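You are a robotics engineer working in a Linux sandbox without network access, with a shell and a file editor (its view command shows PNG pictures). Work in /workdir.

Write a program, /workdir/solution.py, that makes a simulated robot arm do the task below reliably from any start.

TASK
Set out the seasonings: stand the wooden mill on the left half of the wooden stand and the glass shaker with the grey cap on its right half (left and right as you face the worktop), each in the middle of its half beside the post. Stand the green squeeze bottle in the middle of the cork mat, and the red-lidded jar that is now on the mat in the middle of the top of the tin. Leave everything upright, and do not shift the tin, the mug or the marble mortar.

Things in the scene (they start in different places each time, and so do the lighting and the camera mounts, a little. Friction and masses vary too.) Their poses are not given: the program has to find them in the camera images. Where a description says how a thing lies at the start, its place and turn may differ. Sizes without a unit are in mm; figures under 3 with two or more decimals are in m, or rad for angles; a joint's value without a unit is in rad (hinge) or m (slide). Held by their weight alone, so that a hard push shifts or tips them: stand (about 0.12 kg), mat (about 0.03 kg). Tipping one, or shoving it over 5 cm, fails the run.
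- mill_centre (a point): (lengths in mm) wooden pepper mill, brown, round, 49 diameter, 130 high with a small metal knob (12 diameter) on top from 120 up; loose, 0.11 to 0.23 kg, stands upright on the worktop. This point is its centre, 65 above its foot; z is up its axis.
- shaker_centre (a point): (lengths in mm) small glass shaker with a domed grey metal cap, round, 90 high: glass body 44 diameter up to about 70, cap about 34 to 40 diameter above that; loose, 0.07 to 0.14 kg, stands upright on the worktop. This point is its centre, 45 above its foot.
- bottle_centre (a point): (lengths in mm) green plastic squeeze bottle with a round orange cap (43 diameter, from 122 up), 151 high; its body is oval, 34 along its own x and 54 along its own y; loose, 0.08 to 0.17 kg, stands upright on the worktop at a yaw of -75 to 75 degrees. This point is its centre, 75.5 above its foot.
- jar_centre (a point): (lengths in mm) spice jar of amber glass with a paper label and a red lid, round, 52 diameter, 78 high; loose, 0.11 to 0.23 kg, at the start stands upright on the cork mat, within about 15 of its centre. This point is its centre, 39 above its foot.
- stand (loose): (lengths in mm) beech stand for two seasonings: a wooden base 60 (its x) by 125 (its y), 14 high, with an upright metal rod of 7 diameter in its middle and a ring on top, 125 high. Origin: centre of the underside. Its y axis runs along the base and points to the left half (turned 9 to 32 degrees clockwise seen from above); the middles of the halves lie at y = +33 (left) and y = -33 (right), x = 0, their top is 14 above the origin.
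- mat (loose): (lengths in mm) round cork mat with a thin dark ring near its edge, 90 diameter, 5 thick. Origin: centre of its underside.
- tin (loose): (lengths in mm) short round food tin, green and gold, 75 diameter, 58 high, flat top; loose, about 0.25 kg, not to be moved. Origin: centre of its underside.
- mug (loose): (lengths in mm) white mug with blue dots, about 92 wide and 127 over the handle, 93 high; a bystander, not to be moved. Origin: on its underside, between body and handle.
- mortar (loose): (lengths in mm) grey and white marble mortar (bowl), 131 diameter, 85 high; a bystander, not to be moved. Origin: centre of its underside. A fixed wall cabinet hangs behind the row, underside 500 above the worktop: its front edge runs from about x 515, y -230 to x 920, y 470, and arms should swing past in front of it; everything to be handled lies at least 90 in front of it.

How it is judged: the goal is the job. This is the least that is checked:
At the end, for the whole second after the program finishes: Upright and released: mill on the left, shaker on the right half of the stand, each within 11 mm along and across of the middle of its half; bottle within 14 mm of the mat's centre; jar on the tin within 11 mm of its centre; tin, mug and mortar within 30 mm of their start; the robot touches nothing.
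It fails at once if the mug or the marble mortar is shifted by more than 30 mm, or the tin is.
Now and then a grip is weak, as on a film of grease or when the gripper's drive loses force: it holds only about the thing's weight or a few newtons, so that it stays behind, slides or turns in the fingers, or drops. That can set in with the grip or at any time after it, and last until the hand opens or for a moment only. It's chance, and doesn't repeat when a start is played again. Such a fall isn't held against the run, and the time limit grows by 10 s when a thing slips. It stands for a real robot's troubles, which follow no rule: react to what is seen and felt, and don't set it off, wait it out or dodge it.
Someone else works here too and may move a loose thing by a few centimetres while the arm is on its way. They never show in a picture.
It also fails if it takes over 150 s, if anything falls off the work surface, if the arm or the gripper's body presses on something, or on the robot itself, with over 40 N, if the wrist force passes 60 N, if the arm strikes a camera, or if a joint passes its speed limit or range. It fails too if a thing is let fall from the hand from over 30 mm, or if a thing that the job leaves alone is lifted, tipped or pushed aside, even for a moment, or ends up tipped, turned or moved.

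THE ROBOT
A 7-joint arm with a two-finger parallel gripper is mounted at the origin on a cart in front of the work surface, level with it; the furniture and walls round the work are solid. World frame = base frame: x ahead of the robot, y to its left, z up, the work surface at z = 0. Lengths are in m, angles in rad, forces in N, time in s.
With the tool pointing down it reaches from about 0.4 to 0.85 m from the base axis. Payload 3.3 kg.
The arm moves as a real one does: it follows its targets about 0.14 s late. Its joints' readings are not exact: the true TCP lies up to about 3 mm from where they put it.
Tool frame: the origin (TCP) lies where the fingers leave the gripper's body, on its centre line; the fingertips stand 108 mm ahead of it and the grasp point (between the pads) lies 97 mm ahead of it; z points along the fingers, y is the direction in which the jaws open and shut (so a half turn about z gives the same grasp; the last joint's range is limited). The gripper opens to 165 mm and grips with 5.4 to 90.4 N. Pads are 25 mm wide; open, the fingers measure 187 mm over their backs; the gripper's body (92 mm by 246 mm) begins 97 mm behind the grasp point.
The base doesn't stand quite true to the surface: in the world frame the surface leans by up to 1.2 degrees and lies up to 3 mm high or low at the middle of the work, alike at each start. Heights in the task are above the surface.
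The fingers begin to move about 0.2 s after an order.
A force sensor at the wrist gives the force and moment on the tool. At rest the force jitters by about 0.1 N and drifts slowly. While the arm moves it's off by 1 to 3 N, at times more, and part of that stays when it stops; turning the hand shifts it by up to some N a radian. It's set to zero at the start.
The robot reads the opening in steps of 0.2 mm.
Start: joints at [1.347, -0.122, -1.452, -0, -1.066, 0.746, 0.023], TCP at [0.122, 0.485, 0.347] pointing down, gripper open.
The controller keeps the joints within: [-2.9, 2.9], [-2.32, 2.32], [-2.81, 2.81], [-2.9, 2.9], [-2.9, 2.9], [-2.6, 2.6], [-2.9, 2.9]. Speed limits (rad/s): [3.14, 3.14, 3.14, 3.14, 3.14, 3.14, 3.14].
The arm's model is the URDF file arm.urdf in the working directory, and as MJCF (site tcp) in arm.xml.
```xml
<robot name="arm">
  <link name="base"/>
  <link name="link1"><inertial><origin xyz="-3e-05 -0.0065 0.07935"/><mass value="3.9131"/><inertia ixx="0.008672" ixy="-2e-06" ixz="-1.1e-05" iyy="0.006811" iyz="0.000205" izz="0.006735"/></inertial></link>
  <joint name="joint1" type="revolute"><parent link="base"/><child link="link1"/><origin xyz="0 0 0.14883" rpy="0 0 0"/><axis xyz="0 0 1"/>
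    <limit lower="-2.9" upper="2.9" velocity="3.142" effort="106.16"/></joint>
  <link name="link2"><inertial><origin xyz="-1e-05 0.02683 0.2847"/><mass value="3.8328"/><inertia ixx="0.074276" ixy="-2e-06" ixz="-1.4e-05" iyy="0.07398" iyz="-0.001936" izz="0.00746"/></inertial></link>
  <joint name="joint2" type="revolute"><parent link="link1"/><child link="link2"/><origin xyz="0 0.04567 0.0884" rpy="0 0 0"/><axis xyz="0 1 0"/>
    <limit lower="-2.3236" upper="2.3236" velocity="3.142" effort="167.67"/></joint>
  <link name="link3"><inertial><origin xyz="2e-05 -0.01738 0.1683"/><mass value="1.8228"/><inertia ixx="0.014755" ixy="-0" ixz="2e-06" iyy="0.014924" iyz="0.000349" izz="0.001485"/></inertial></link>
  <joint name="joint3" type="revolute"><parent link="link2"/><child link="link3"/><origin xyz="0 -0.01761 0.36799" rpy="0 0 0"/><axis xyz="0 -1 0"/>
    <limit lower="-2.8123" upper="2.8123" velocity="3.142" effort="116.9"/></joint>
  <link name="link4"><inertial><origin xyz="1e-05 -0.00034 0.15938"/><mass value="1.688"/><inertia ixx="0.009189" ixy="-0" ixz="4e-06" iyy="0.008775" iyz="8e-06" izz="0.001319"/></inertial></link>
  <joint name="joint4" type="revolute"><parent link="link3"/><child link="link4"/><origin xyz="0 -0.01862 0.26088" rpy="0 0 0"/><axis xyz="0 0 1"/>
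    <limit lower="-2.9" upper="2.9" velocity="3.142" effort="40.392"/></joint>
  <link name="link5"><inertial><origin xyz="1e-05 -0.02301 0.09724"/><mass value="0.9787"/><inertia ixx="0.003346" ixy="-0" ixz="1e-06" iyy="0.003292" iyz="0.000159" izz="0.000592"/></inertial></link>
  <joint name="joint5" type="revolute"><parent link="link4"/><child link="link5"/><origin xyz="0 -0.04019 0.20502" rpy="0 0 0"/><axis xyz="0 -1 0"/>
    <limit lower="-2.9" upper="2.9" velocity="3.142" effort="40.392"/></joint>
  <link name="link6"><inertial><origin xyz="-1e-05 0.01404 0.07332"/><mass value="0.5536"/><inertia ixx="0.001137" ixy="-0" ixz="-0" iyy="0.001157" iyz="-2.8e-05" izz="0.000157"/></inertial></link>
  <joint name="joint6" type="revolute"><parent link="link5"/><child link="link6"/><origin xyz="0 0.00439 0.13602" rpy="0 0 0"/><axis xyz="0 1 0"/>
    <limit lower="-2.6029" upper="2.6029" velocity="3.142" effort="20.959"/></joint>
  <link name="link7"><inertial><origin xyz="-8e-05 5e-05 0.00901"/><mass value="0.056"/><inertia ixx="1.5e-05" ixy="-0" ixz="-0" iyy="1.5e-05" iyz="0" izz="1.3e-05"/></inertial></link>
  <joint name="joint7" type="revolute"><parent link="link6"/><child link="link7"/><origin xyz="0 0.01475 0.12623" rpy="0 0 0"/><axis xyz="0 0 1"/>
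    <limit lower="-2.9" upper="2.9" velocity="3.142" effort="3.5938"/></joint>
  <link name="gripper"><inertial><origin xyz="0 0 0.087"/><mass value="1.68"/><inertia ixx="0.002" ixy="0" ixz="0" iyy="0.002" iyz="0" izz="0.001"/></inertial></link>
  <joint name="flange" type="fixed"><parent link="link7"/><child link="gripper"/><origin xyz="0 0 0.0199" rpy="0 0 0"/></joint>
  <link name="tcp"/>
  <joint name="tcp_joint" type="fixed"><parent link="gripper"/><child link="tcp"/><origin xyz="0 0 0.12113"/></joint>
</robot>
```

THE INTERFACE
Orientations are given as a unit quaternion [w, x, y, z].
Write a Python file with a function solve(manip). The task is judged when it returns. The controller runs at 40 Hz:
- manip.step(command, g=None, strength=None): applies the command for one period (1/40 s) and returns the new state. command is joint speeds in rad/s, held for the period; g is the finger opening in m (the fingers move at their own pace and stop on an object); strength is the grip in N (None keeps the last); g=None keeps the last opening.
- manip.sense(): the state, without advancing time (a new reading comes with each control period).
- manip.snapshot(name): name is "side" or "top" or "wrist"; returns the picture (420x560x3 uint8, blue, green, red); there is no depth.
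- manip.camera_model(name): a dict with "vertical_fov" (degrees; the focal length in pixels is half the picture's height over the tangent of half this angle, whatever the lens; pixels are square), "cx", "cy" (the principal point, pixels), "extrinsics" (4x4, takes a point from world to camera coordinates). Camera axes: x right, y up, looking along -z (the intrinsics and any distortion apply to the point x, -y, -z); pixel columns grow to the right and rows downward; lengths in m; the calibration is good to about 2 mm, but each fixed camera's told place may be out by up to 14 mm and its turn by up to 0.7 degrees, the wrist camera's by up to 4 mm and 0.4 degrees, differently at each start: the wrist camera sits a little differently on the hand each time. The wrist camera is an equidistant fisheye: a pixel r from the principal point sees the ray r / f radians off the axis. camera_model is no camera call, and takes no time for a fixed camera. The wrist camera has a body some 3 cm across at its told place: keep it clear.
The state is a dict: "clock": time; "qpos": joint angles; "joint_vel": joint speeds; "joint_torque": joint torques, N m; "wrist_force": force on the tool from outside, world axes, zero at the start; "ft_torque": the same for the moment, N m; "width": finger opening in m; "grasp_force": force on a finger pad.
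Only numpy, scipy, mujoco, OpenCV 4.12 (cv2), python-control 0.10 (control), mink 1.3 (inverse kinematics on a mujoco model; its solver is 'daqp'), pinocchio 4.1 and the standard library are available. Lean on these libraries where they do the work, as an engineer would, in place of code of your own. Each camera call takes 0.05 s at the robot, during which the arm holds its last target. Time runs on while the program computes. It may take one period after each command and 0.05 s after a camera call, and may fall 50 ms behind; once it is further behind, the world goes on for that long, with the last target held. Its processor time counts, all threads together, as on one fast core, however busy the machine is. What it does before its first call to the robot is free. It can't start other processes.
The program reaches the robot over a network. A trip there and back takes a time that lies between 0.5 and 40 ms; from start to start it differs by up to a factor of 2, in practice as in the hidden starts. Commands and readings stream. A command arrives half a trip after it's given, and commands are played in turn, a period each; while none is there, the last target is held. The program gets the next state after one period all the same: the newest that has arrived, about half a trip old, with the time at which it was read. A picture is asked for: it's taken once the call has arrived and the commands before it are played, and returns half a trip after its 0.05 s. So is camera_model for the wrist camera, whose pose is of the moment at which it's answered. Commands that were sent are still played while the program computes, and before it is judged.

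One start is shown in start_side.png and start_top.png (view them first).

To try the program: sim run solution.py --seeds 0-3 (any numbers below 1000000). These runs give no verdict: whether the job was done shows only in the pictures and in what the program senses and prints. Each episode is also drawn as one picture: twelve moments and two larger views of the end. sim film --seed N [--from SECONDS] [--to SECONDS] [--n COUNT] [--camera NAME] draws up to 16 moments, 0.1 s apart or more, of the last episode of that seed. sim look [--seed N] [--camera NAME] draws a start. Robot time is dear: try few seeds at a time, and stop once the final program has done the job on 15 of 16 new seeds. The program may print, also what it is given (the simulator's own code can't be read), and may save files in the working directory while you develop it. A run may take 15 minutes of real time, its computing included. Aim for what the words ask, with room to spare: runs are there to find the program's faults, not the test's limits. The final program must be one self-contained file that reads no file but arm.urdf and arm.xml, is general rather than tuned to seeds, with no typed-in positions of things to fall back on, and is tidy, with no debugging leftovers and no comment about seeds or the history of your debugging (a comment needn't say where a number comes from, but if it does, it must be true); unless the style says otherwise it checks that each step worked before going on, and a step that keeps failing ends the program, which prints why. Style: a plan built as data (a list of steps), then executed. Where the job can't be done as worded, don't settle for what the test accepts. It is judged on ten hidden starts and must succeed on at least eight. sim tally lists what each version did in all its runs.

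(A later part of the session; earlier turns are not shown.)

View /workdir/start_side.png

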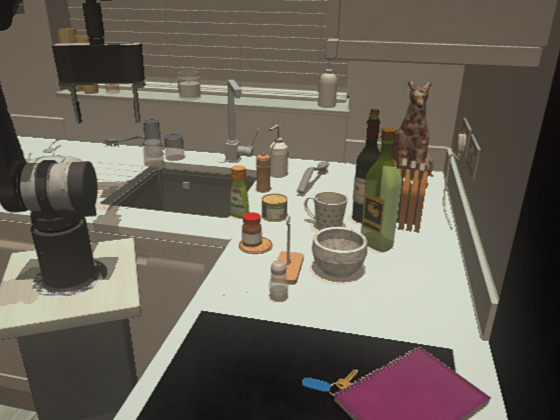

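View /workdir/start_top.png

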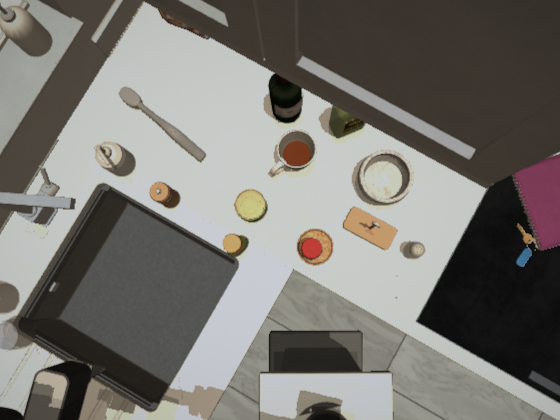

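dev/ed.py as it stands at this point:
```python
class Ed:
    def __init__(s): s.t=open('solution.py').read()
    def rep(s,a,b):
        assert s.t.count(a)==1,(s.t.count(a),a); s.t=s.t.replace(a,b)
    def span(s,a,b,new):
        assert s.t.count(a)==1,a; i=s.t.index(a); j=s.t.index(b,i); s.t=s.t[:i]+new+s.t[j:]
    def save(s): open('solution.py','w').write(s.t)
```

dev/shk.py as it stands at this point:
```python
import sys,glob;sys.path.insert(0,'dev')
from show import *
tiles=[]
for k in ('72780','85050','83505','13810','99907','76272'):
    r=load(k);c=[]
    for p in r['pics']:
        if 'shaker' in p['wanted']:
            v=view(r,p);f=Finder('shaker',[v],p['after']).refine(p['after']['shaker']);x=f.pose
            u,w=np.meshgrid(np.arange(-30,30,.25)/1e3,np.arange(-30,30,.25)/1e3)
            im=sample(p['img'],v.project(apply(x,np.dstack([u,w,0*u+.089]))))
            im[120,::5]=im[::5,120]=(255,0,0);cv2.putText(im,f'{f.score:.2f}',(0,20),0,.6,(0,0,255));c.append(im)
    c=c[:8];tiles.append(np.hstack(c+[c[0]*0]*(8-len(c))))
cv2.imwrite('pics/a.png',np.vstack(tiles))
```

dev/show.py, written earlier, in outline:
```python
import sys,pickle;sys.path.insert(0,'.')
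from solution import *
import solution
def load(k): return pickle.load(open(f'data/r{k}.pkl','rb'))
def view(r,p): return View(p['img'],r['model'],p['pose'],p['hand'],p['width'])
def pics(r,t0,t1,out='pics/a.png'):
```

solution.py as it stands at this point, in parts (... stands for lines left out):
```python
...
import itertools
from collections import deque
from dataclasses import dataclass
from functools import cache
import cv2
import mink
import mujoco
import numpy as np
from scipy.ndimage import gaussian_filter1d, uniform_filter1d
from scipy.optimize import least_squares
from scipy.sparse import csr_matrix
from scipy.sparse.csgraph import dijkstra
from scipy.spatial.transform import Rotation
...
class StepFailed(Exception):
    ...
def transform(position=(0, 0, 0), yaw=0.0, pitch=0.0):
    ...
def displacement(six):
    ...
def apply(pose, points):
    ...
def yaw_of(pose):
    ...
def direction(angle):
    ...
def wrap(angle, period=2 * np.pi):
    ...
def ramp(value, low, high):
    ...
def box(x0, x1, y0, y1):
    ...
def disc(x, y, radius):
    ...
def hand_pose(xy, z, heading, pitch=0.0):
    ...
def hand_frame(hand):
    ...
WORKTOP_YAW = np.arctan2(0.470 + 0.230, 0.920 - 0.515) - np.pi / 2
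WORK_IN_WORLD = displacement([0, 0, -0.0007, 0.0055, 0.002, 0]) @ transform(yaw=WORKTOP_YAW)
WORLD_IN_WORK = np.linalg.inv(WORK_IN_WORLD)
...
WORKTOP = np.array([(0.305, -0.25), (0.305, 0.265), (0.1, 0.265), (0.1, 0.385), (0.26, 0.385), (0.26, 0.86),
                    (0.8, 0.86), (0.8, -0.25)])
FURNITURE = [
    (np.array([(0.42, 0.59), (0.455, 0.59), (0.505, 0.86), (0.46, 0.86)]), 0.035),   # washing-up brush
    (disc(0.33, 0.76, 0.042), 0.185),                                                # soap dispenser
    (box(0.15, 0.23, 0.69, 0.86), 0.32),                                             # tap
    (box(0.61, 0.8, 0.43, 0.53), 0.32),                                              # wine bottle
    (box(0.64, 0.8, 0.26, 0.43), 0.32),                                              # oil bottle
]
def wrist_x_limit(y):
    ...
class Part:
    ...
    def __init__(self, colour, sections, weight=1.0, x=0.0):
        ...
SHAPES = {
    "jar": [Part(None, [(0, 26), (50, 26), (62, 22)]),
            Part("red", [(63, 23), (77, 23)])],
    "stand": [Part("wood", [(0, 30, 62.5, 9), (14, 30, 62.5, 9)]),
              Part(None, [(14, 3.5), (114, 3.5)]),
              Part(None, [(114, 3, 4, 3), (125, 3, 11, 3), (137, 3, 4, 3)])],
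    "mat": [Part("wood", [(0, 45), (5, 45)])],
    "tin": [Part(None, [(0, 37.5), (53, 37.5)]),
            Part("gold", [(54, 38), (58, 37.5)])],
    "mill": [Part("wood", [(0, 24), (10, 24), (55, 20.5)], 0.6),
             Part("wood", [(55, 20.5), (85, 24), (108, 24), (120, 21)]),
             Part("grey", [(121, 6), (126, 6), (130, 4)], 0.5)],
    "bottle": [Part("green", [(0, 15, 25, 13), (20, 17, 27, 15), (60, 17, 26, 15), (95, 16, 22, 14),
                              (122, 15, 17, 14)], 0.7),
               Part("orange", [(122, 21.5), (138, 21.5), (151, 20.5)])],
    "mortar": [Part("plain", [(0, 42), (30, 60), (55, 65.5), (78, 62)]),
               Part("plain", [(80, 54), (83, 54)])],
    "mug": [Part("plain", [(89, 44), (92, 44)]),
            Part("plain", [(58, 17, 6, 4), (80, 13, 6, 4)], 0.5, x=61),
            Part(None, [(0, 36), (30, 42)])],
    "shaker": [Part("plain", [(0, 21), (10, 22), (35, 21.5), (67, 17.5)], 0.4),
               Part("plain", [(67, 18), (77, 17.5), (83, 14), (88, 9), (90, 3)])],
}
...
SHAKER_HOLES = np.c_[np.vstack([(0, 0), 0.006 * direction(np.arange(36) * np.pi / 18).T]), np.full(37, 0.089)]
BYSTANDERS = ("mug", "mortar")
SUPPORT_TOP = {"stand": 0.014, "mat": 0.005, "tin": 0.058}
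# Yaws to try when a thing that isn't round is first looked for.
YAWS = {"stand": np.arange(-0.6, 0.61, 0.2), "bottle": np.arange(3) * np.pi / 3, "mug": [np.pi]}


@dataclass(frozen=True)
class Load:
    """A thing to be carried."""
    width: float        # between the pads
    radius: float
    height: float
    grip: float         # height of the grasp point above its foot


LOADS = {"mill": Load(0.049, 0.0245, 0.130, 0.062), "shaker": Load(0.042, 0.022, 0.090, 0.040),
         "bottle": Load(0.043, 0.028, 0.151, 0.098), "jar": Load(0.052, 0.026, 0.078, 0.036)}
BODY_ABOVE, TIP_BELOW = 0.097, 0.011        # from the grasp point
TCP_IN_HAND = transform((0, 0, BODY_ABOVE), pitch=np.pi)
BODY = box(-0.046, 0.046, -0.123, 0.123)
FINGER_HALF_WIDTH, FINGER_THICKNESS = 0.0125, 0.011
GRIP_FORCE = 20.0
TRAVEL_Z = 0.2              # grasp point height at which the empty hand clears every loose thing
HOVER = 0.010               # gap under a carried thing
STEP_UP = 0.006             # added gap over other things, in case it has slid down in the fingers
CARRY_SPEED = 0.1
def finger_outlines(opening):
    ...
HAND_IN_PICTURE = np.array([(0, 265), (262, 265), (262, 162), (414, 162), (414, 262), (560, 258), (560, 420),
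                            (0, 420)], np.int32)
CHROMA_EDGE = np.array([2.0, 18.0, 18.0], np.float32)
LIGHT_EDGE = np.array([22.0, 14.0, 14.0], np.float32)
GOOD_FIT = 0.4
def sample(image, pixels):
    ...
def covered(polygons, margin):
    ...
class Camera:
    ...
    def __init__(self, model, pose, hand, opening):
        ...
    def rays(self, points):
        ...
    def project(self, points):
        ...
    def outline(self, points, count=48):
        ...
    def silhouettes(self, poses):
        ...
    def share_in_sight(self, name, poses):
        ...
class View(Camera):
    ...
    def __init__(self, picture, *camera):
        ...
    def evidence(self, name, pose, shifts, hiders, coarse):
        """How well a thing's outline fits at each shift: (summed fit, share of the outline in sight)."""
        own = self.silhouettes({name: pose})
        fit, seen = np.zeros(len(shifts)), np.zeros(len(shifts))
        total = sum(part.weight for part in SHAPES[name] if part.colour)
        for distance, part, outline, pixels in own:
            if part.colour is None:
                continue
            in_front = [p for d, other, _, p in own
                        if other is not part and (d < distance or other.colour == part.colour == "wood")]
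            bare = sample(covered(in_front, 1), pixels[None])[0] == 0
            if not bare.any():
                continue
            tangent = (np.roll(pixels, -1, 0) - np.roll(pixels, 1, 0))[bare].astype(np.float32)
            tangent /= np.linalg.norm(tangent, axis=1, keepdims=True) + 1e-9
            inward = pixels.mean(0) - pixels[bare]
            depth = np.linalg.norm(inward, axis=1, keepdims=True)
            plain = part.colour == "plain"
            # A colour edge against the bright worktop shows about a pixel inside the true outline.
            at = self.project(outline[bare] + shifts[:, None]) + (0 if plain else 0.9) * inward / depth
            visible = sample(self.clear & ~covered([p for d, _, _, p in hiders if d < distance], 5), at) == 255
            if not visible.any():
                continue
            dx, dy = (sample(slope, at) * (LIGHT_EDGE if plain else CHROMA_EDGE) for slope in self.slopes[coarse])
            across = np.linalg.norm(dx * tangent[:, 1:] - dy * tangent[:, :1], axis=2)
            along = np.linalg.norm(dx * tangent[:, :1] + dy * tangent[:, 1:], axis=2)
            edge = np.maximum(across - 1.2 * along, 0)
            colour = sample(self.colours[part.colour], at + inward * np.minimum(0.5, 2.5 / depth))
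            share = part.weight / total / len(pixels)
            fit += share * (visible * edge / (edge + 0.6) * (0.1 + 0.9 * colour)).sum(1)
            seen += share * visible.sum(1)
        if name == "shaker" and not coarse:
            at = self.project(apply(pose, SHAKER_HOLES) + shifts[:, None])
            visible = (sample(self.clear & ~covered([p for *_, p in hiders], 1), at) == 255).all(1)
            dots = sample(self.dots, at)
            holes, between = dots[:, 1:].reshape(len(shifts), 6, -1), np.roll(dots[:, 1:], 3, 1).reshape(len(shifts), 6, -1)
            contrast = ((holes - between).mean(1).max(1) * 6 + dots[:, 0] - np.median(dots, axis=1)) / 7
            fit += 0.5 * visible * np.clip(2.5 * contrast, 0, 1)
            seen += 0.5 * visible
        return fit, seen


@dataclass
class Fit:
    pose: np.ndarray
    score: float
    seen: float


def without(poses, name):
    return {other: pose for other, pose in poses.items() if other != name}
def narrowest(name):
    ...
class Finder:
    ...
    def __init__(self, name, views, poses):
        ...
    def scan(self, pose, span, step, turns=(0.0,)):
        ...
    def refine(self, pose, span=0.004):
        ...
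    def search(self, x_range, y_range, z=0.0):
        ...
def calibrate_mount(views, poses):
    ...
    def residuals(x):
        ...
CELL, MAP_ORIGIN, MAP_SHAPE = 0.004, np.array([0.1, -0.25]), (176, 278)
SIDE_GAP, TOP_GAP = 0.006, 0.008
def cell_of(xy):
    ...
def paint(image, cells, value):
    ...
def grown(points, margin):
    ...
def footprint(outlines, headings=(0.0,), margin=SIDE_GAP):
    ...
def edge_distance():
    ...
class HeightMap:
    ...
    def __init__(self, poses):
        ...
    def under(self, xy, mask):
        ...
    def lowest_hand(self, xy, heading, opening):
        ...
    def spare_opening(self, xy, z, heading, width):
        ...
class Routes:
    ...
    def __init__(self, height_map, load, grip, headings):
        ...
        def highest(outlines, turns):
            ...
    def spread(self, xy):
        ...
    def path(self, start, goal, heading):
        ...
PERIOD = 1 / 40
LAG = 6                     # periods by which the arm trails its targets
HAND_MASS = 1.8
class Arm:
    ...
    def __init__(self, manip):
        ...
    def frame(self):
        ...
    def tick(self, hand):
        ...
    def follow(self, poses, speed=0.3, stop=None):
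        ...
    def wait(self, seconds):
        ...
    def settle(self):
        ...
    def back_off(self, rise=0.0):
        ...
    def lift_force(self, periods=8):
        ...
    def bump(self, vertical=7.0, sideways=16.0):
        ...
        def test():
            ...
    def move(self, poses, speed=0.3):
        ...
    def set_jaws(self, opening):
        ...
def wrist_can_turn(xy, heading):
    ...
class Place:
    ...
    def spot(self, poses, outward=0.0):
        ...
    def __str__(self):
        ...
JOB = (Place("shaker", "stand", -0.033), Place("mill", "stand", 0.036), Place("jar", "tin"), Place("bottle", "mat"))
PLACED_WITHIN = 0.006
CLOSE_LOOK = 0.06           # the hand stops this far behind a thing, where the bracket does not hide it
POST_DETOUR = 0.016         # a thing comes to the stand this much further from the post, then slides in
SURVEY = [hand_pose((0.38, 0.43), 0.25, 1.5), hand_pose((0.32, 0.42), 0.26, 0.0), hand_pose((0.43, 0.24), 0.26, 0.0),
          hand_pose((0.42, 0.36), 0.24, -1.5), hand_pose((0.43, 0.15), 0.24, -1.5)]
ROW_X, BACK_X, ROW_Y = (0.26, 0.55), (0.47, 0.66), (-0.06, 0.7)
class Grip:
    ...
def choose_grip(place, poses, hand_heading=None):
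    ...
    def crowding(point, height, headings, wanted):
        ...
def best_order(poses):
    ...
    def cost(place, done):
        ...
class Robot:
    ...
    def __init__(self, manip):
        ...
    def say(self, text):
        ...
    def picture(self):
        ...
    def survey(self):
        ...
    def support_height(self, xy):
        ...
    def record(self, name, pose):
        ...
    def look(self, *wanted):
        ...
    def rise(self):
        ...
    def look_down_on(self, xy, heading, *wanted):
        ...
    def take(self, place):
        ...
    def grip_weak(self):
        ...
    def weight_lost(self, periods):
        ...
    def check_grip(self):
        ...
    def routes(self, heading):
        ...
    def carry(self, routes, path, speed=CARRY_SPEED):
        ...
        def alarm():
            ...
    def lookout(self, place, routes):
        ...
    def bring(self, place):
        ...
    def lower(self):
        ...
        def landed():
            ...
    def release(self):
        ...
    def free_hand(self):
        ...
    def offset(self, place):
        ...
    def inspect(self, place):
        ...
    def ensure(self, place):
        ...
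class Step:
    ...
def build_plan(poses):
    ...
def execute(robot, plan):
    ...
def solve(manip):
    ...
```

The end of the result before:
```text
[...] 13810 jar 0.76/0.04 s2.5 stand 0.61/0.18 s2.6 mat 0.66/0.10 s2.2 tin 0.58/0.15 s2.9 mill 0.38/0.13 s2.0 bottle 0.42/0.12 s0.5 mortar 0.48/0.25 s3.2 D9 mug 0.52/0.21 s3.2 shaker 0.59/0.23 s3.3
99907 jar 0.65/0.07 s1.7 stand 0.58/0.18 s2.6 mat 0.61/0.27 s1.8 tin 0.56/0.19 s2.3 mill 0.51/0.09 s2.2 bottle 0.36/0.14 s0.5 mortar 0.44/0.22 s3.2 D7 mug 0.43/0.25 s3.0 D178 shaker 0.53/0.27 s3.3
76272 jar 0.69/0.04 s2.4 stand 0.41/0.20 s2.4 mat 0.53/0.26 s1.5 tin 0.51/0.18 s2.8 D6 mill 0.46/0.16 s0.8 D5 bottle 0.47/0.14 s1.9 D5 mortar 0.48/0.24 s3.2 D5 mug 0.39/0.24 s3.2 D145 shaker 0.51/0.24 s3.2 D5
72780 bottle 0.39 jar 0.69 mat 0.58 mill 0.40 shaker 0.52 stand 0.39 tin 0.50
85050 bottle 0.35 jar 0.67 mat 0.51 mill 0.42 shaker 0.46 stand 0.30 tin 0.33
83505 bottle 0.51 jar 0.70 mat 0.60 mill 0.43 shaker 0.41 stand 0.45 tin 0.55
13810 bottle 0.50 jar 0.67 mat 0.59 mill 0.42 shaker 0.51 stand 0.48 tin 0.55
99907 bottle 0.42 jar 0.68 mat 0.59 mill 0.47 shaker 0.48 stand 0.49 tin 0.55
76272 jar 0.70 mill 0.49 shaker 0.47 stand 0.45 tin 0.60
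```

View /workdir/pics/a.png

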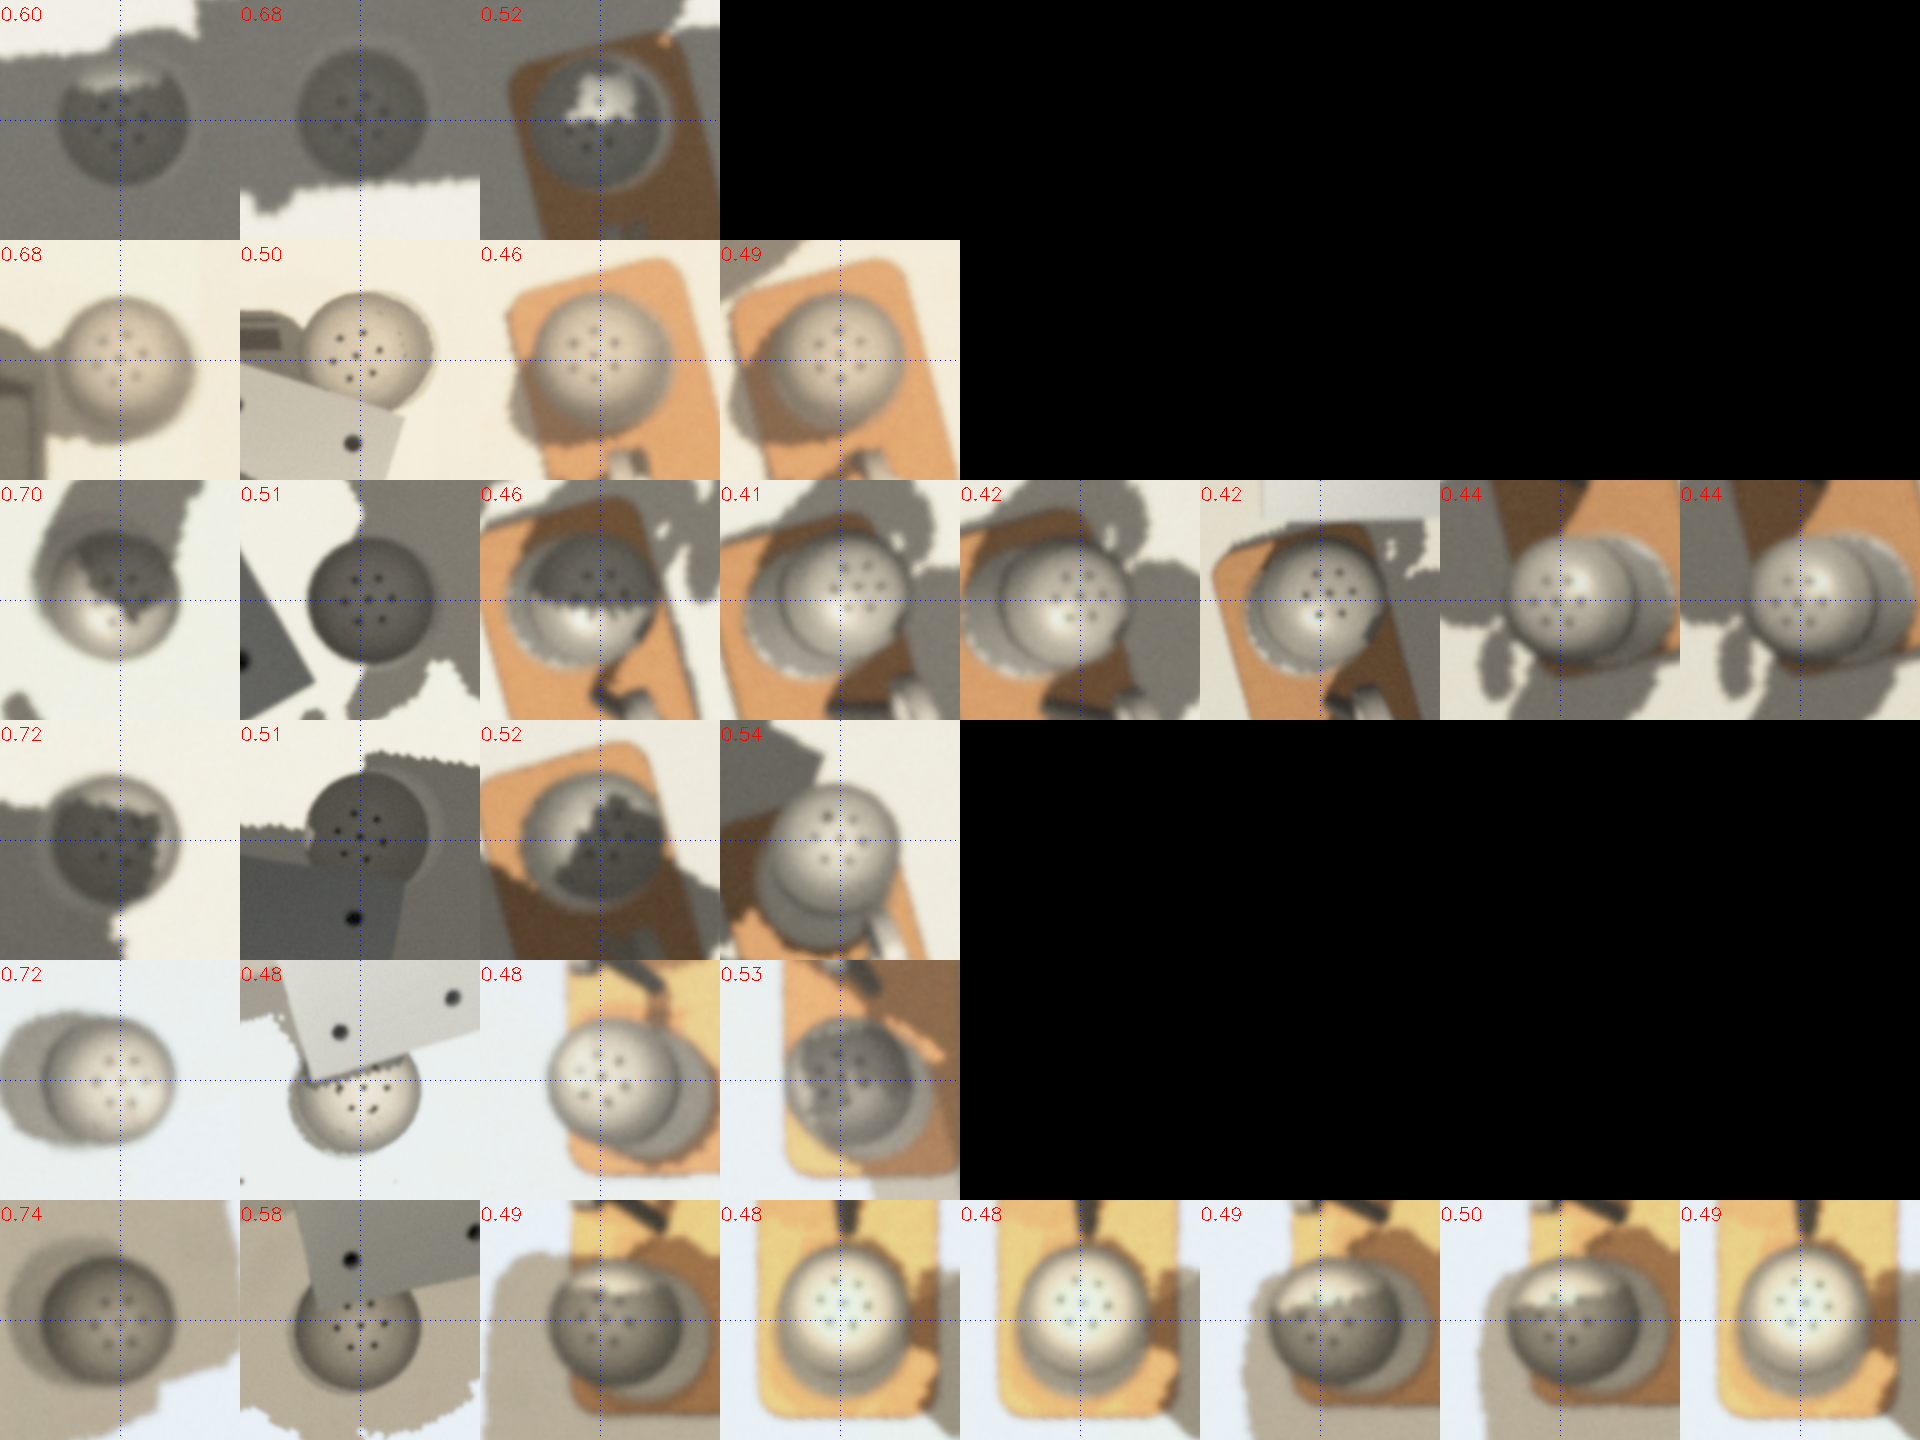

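```bash
cd /workdir; python - <<'E'
import sys;sys.path.insert(0,'dev')
from ed import Ed
e=Ed()
e.span('        if name == "shaker" and not coarse:','\n\n@dataclass\nclass Fit','''        if name == "shaker" and not coarse and (sample(self.clear, self.project(apply(pose, SHAKER_HOLES))[None]) == 255).all():
            fit += 0.6 * self.hole_pattern(pose, shifts)
            seen += 0.6
        return fit, seen

    def hole_pattern(self, pose, shifts):
        """How clearly the seven holes of the shaker's cap show at each shift, however the cap is turned."""
        dots = sample(self.dots, self.project(apply(pose, SHAKER_HOLES) + shifts[:, None]))
        sixes = dots[:, 1:].reshape(len(shifts), 6, 6).mean(1)
        ring = (sixes - np.roll(sixes, 3, axis=1)).max(1)
        return np.clip(2.5 * (6 * ring + dots[:, 0] - np.median(dots, axis=1)) / 7, 0, 1)
''')
e.save()
E
export OMP_NUM_THREADS=1; python dev/shk.py
cat > dev/mug.py <<'E'
import sys;sys.path.insert(0,'dev')
from show import *
n=sys.argv[1];items=[]
for k in "72780 85050 83505 13810 99907 76272".split():
    r=load(k);V=[view(r,p) for p in r['pics']][:20];P=dict([p for p in r['pics'] if 'after' in p][0]['before']);P.pop('mug')
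    V[:5]=[View(p['img'],r['model'],p['pose']@r['mount'],p['hand'],p['width']) for p in r['pics'][:5]]
    f=Finder(n,V[:5],P).search(BACK_X,ROW_Y);F=Finder(n,V,{});items.append([F,f.pose,Finder(n,V[:5],P)])
mk,p={'mug':(lambda p:[Part("plain",[(p[0]-1,p[1]),(p[0],p[1])]),Part("plain",[(p[2],p[3],p[4],4),(p[7],p[8],p[4],4),(p[5],p[9],p[4],4)],.5,x=p[6]),Part(None,[(0,36),(30,42)])],[91,44,28,12,6,80,61,60,20,12]),
'mortar':(lambda p:[Part("plain",[(0,p[0]),(30,p[1]),(55,p[2]),(p[3],p[4])]),Part("plain",[(p[5]-1,p[6]),(p[5],p[6])])],[42,60,65.5,78,62,83,54])}[n];p=np.array(p,float)
def sc(p):
    SHAPES[n]=mk(p); return np.mean([f.scan(x,0,.001).score for f,x,_ in items])
for st in (2,1,1):
    sc(p)
    for it in items: it[1]=it[0].refine(it[1],.008).pose
    b=sc(p);print(b)
    for i in range(len(p)):
        for d in (st,-st,2*st,-2*st):
            q=p.copy();q[i]+=d;s=sc(q)
            if s>b+.001:p,b=q,s
print(n,sc(p),p)
tiles=[]
for F,x,S in items:
    g=S.search(BACK_X,ROW_Y);print(np.degrees(yaw_of(x)).round(),np.degrees(wrap(yaw_of(g.pose)-yaw_of(x))).round(),(g.pose-x)[:2,3]*1e3,x[:2,3],round(g.score,2))
E
python dev/mug.py mug & python dev/mug.py mortar > /tmp/mo; wait; cat /tmp/mo
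cat > dev/cov.py <<'E'
import sys;sys.path.insert(0,'dev')
from show import *
r=load('13810');p=r['pics'][0];M=np.linalg.inv(p['hand'])@p['pose']
x,y=np.meshgrid(np.arange(.26,.66,.02),np.arange(-.04,.68,.02),indexing='ij')
keep=((x>.33)|(y>.3))&((x<.55)|((y>.15)&(y<.45)))
def vis(h):
    H=hand_frame(h);c=Camera(r['model'],H@M,H,.02);v=1
    for z in (0,.15): v=v*(sample(cv2.erode(c.clear,np.ones((41,41),np.uint8)),c.project(np.dstack([x,y,0*x+np.where(x>.54,min(z,.09),z)])))==255)
    return v*np.clip(1.3-np.hypot(x-c.pose[0,3],y-c.pose[1,3])/.35,0,1)
def score(S): return (1-np.exp(-sum(vis(h) for h in S)))[keep].mean()
S=[hand_pose((.36,.46),.27,1.5),hand_pose((.36,.26),.27,1.5),hand_pose((.3,.42),.27,0),hand_pose((.40,.2),.27,0),hand_pose((.36,.45),.27,-1.3),hand_pose((.44,.16),.27,-1.3)]
print(score(SURVEY),score(S));rng=np.random.default_rng(0);b=score(S)
for it in range(900):
    Q=[h.copy() for h in S];h=Q[rng.integers(6)];h[:2]+=rng.normal(0,.025,2)
    if np.hypot(*h[:2])<.39 or h[0]>.46 or h[1]>.55:continue
    s=score(Q)
    if s>b:S,b=Q,s
print(b,np.array(S));print((sum(vis(h)>0 for h in S)*keep)[::-1,::-1])
E
python dev/cov.py
```

View /workdir/pics/a.png

```text
0.4638907043518545
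0.5050463672824824
0.5154459630030721
mug 0.5184272751375677 [88. 44. 25. 12.  6. 76. 59. 54. 22. 16.]
-161.0 -5.0 [ 0.5 -3. ] [0.537 0.384] 0.57
-151.0 0.0 [-1.  -0.5] [0.543 0.363] 0.58
-147.0 0.0 [ 0.  -0.5] [0.526 0.387] 0.61
175.0 0.0 [-0.5  0. ] [0.565 0.399] 0.57
170.0 0.0 [-0.5  0. ] [0.533 0.402] 0.58
-170.0 -57.0 [0. 0.] [0.539 0.398] 0.53
0.4922007922926652
0.5234955601664304
0.5234955601664304
mortar 0.5234955601664304 [42.  60.  65.5 80.  62.  77.  54. ]
0.0 0.0 [0.5 0.5] [0.569 0.233] 0.5
0.0 0.0 [-0.5  0.5] [0.58  0.229] 0.55
0.0 0.0 [-0.5  0. ] [0.585 0.22 ] 0.6
0.0 0.0 [-0.5  0.5] [0.585 0.219] 0.52
0.0 0.0 [0. 0.] [0.581 0.211] 0.53
0.0 0.0 [-0.5  1. ] [0.558 0.236] 0.55
0.6192169406218576 0.706718061900036
0.7964451519352748 [[ 0.434  0.474  0.27   1.5    0.   ]
 [ 0.456  0.235  0.27   1.5    0.   ]
 [ 0.338  0.343  0.27   0.     0.   ]
 [ 0.304  0.247  0.27   0.     0.   ]
 [ 0.449  0.329  0.27  -1.3    0.   ]
 [ 0.372  0.134  0.27  -1.3    0.   ]]
[[0 0 0 0 0 0 0 0 0 0 0 2 2 2 2 2 2 2 2 1 2 2 2 2 2 2 0 0 0 0 0 0 0 0 0 0]
 [0 0 0 0 0 0 0 0 0 0 0 2 2 2 2 2 2 2 2 1 2 2 2 2 2 2 0 0 0 0 0 0 0 0 0 0]
 [0 0 0 0 0 0 0 0 0 0 0 1 2 2 2 2 2 2 2 1 2 2 2 2 2 2 0 0 0 0 0 0 0 0 0 0]
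 [0 0 0 0 0 0 0 0 0 0 0 1 2 2 2 2 2 2 2 1 1 2 2 2 2 2 0 0 0 0 0 0 0 0 0 0]
 [0 0 0 0 0 0 0 0 0 0 0 1 2 2 2 2 2 2 2 1 1 2 2 2 3 3 0 0 0 0 0 0 0 0 0 0]
 [2 3 3 3 3 3 3 2 2 1 1 2 2 3 3 3 3 3 3 2 2 3 3 3 3 3 3 2 2 2 2 2 3 3 2 2]
 [2 2 2 2 3 3 3 2 2 1 1 1 2 2 3 3 3 2 2 2 2 2 2 3 3 3 2 2 2 2 2 1 2 2 2 1]
 [2 2 2 2 3 3 3 2 2 2 2 2 3 3 3 2 2 2 1 1 2 2 2 3 3 3 3 3 3 3 3 2 2 2 2 1]
 [2 2 2 2 2 3 3 2 2 2 2 2 3 3 3 3 3 3 2 2 3 3 3 4 4 4 3 3 3 3 3 2 2 2 2 1]
 [2 2 2 2 2 3 2 2 2 2 2 2 3 3 3 3 3 3 2 2 3 3 3 3 4 4 4 3 3 3 3 2 2 2 2 1]
 [2 2 2 2 2 3 2 2 2 2 2 2 3 3 3 3 3 3 2 2 2 3 3 3 4 4 3 2 2 3 3 2 2 2 2 2]
 [2 2 2 2 2 3 2 2 2 2 2 2 3 3 3 3 3 3 2 2 2 3 3 3 3 3 3 2 2 2 3 2 2 2 2 2]
 [2 2 2 2 2 3 2 2 2 2 2 2 3 2 2 2 2 2 1 1 1 2 2 2 2 2 2 2 2 2 3 2 2 2 2 2]
 [2 2 2 2 2 3 2 2 2 2 2 2 3 2 2 2 2 2 2 2 2 2 3 2 2 2 2 2 2 2 3 3 2 2 2 2]
 [2 2 2 2 3 3 3 3 3 3 3 2 3 2 2 2 2 2 1 1 1 1 2 1 1 1 1 1 2 1 2 2 2 2 2 2]
 [2 2 2 2 3 3 3 3 3 3 3 2 3 2 2 2 2 2 1 1 1 1 2 1 1 1 1 1 2 1 1 2 2 2 2 2]
 [2 2 2 2 3 3 3 3 3 3 3 3 3 2 2 2 2 2 1 0 0 0 0 0 0 0 0 0 0 0 0 0 0 0 0 0]
 [2 2 2 2 3 3 3 3 3 3 3 3 3 2 2 2 2 2 1 0 0 0 0 0 0 0 0 0 0 0 0 0 0 0 0 0]
 [1 1 1 1 2 2 2 2 2 2 2 2 2 2 2 2 2 2 1 0 0 0 0 0 0 0 0 0 0 0 0 0 0 0 0 0]
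 [1 1 1 2 2 2 2 2 1 1 1 1 1 1 1 1 1 1 1 0 0 0 0 0 0 0 0 0 0 0 0 0 0 0 0 0]]
```

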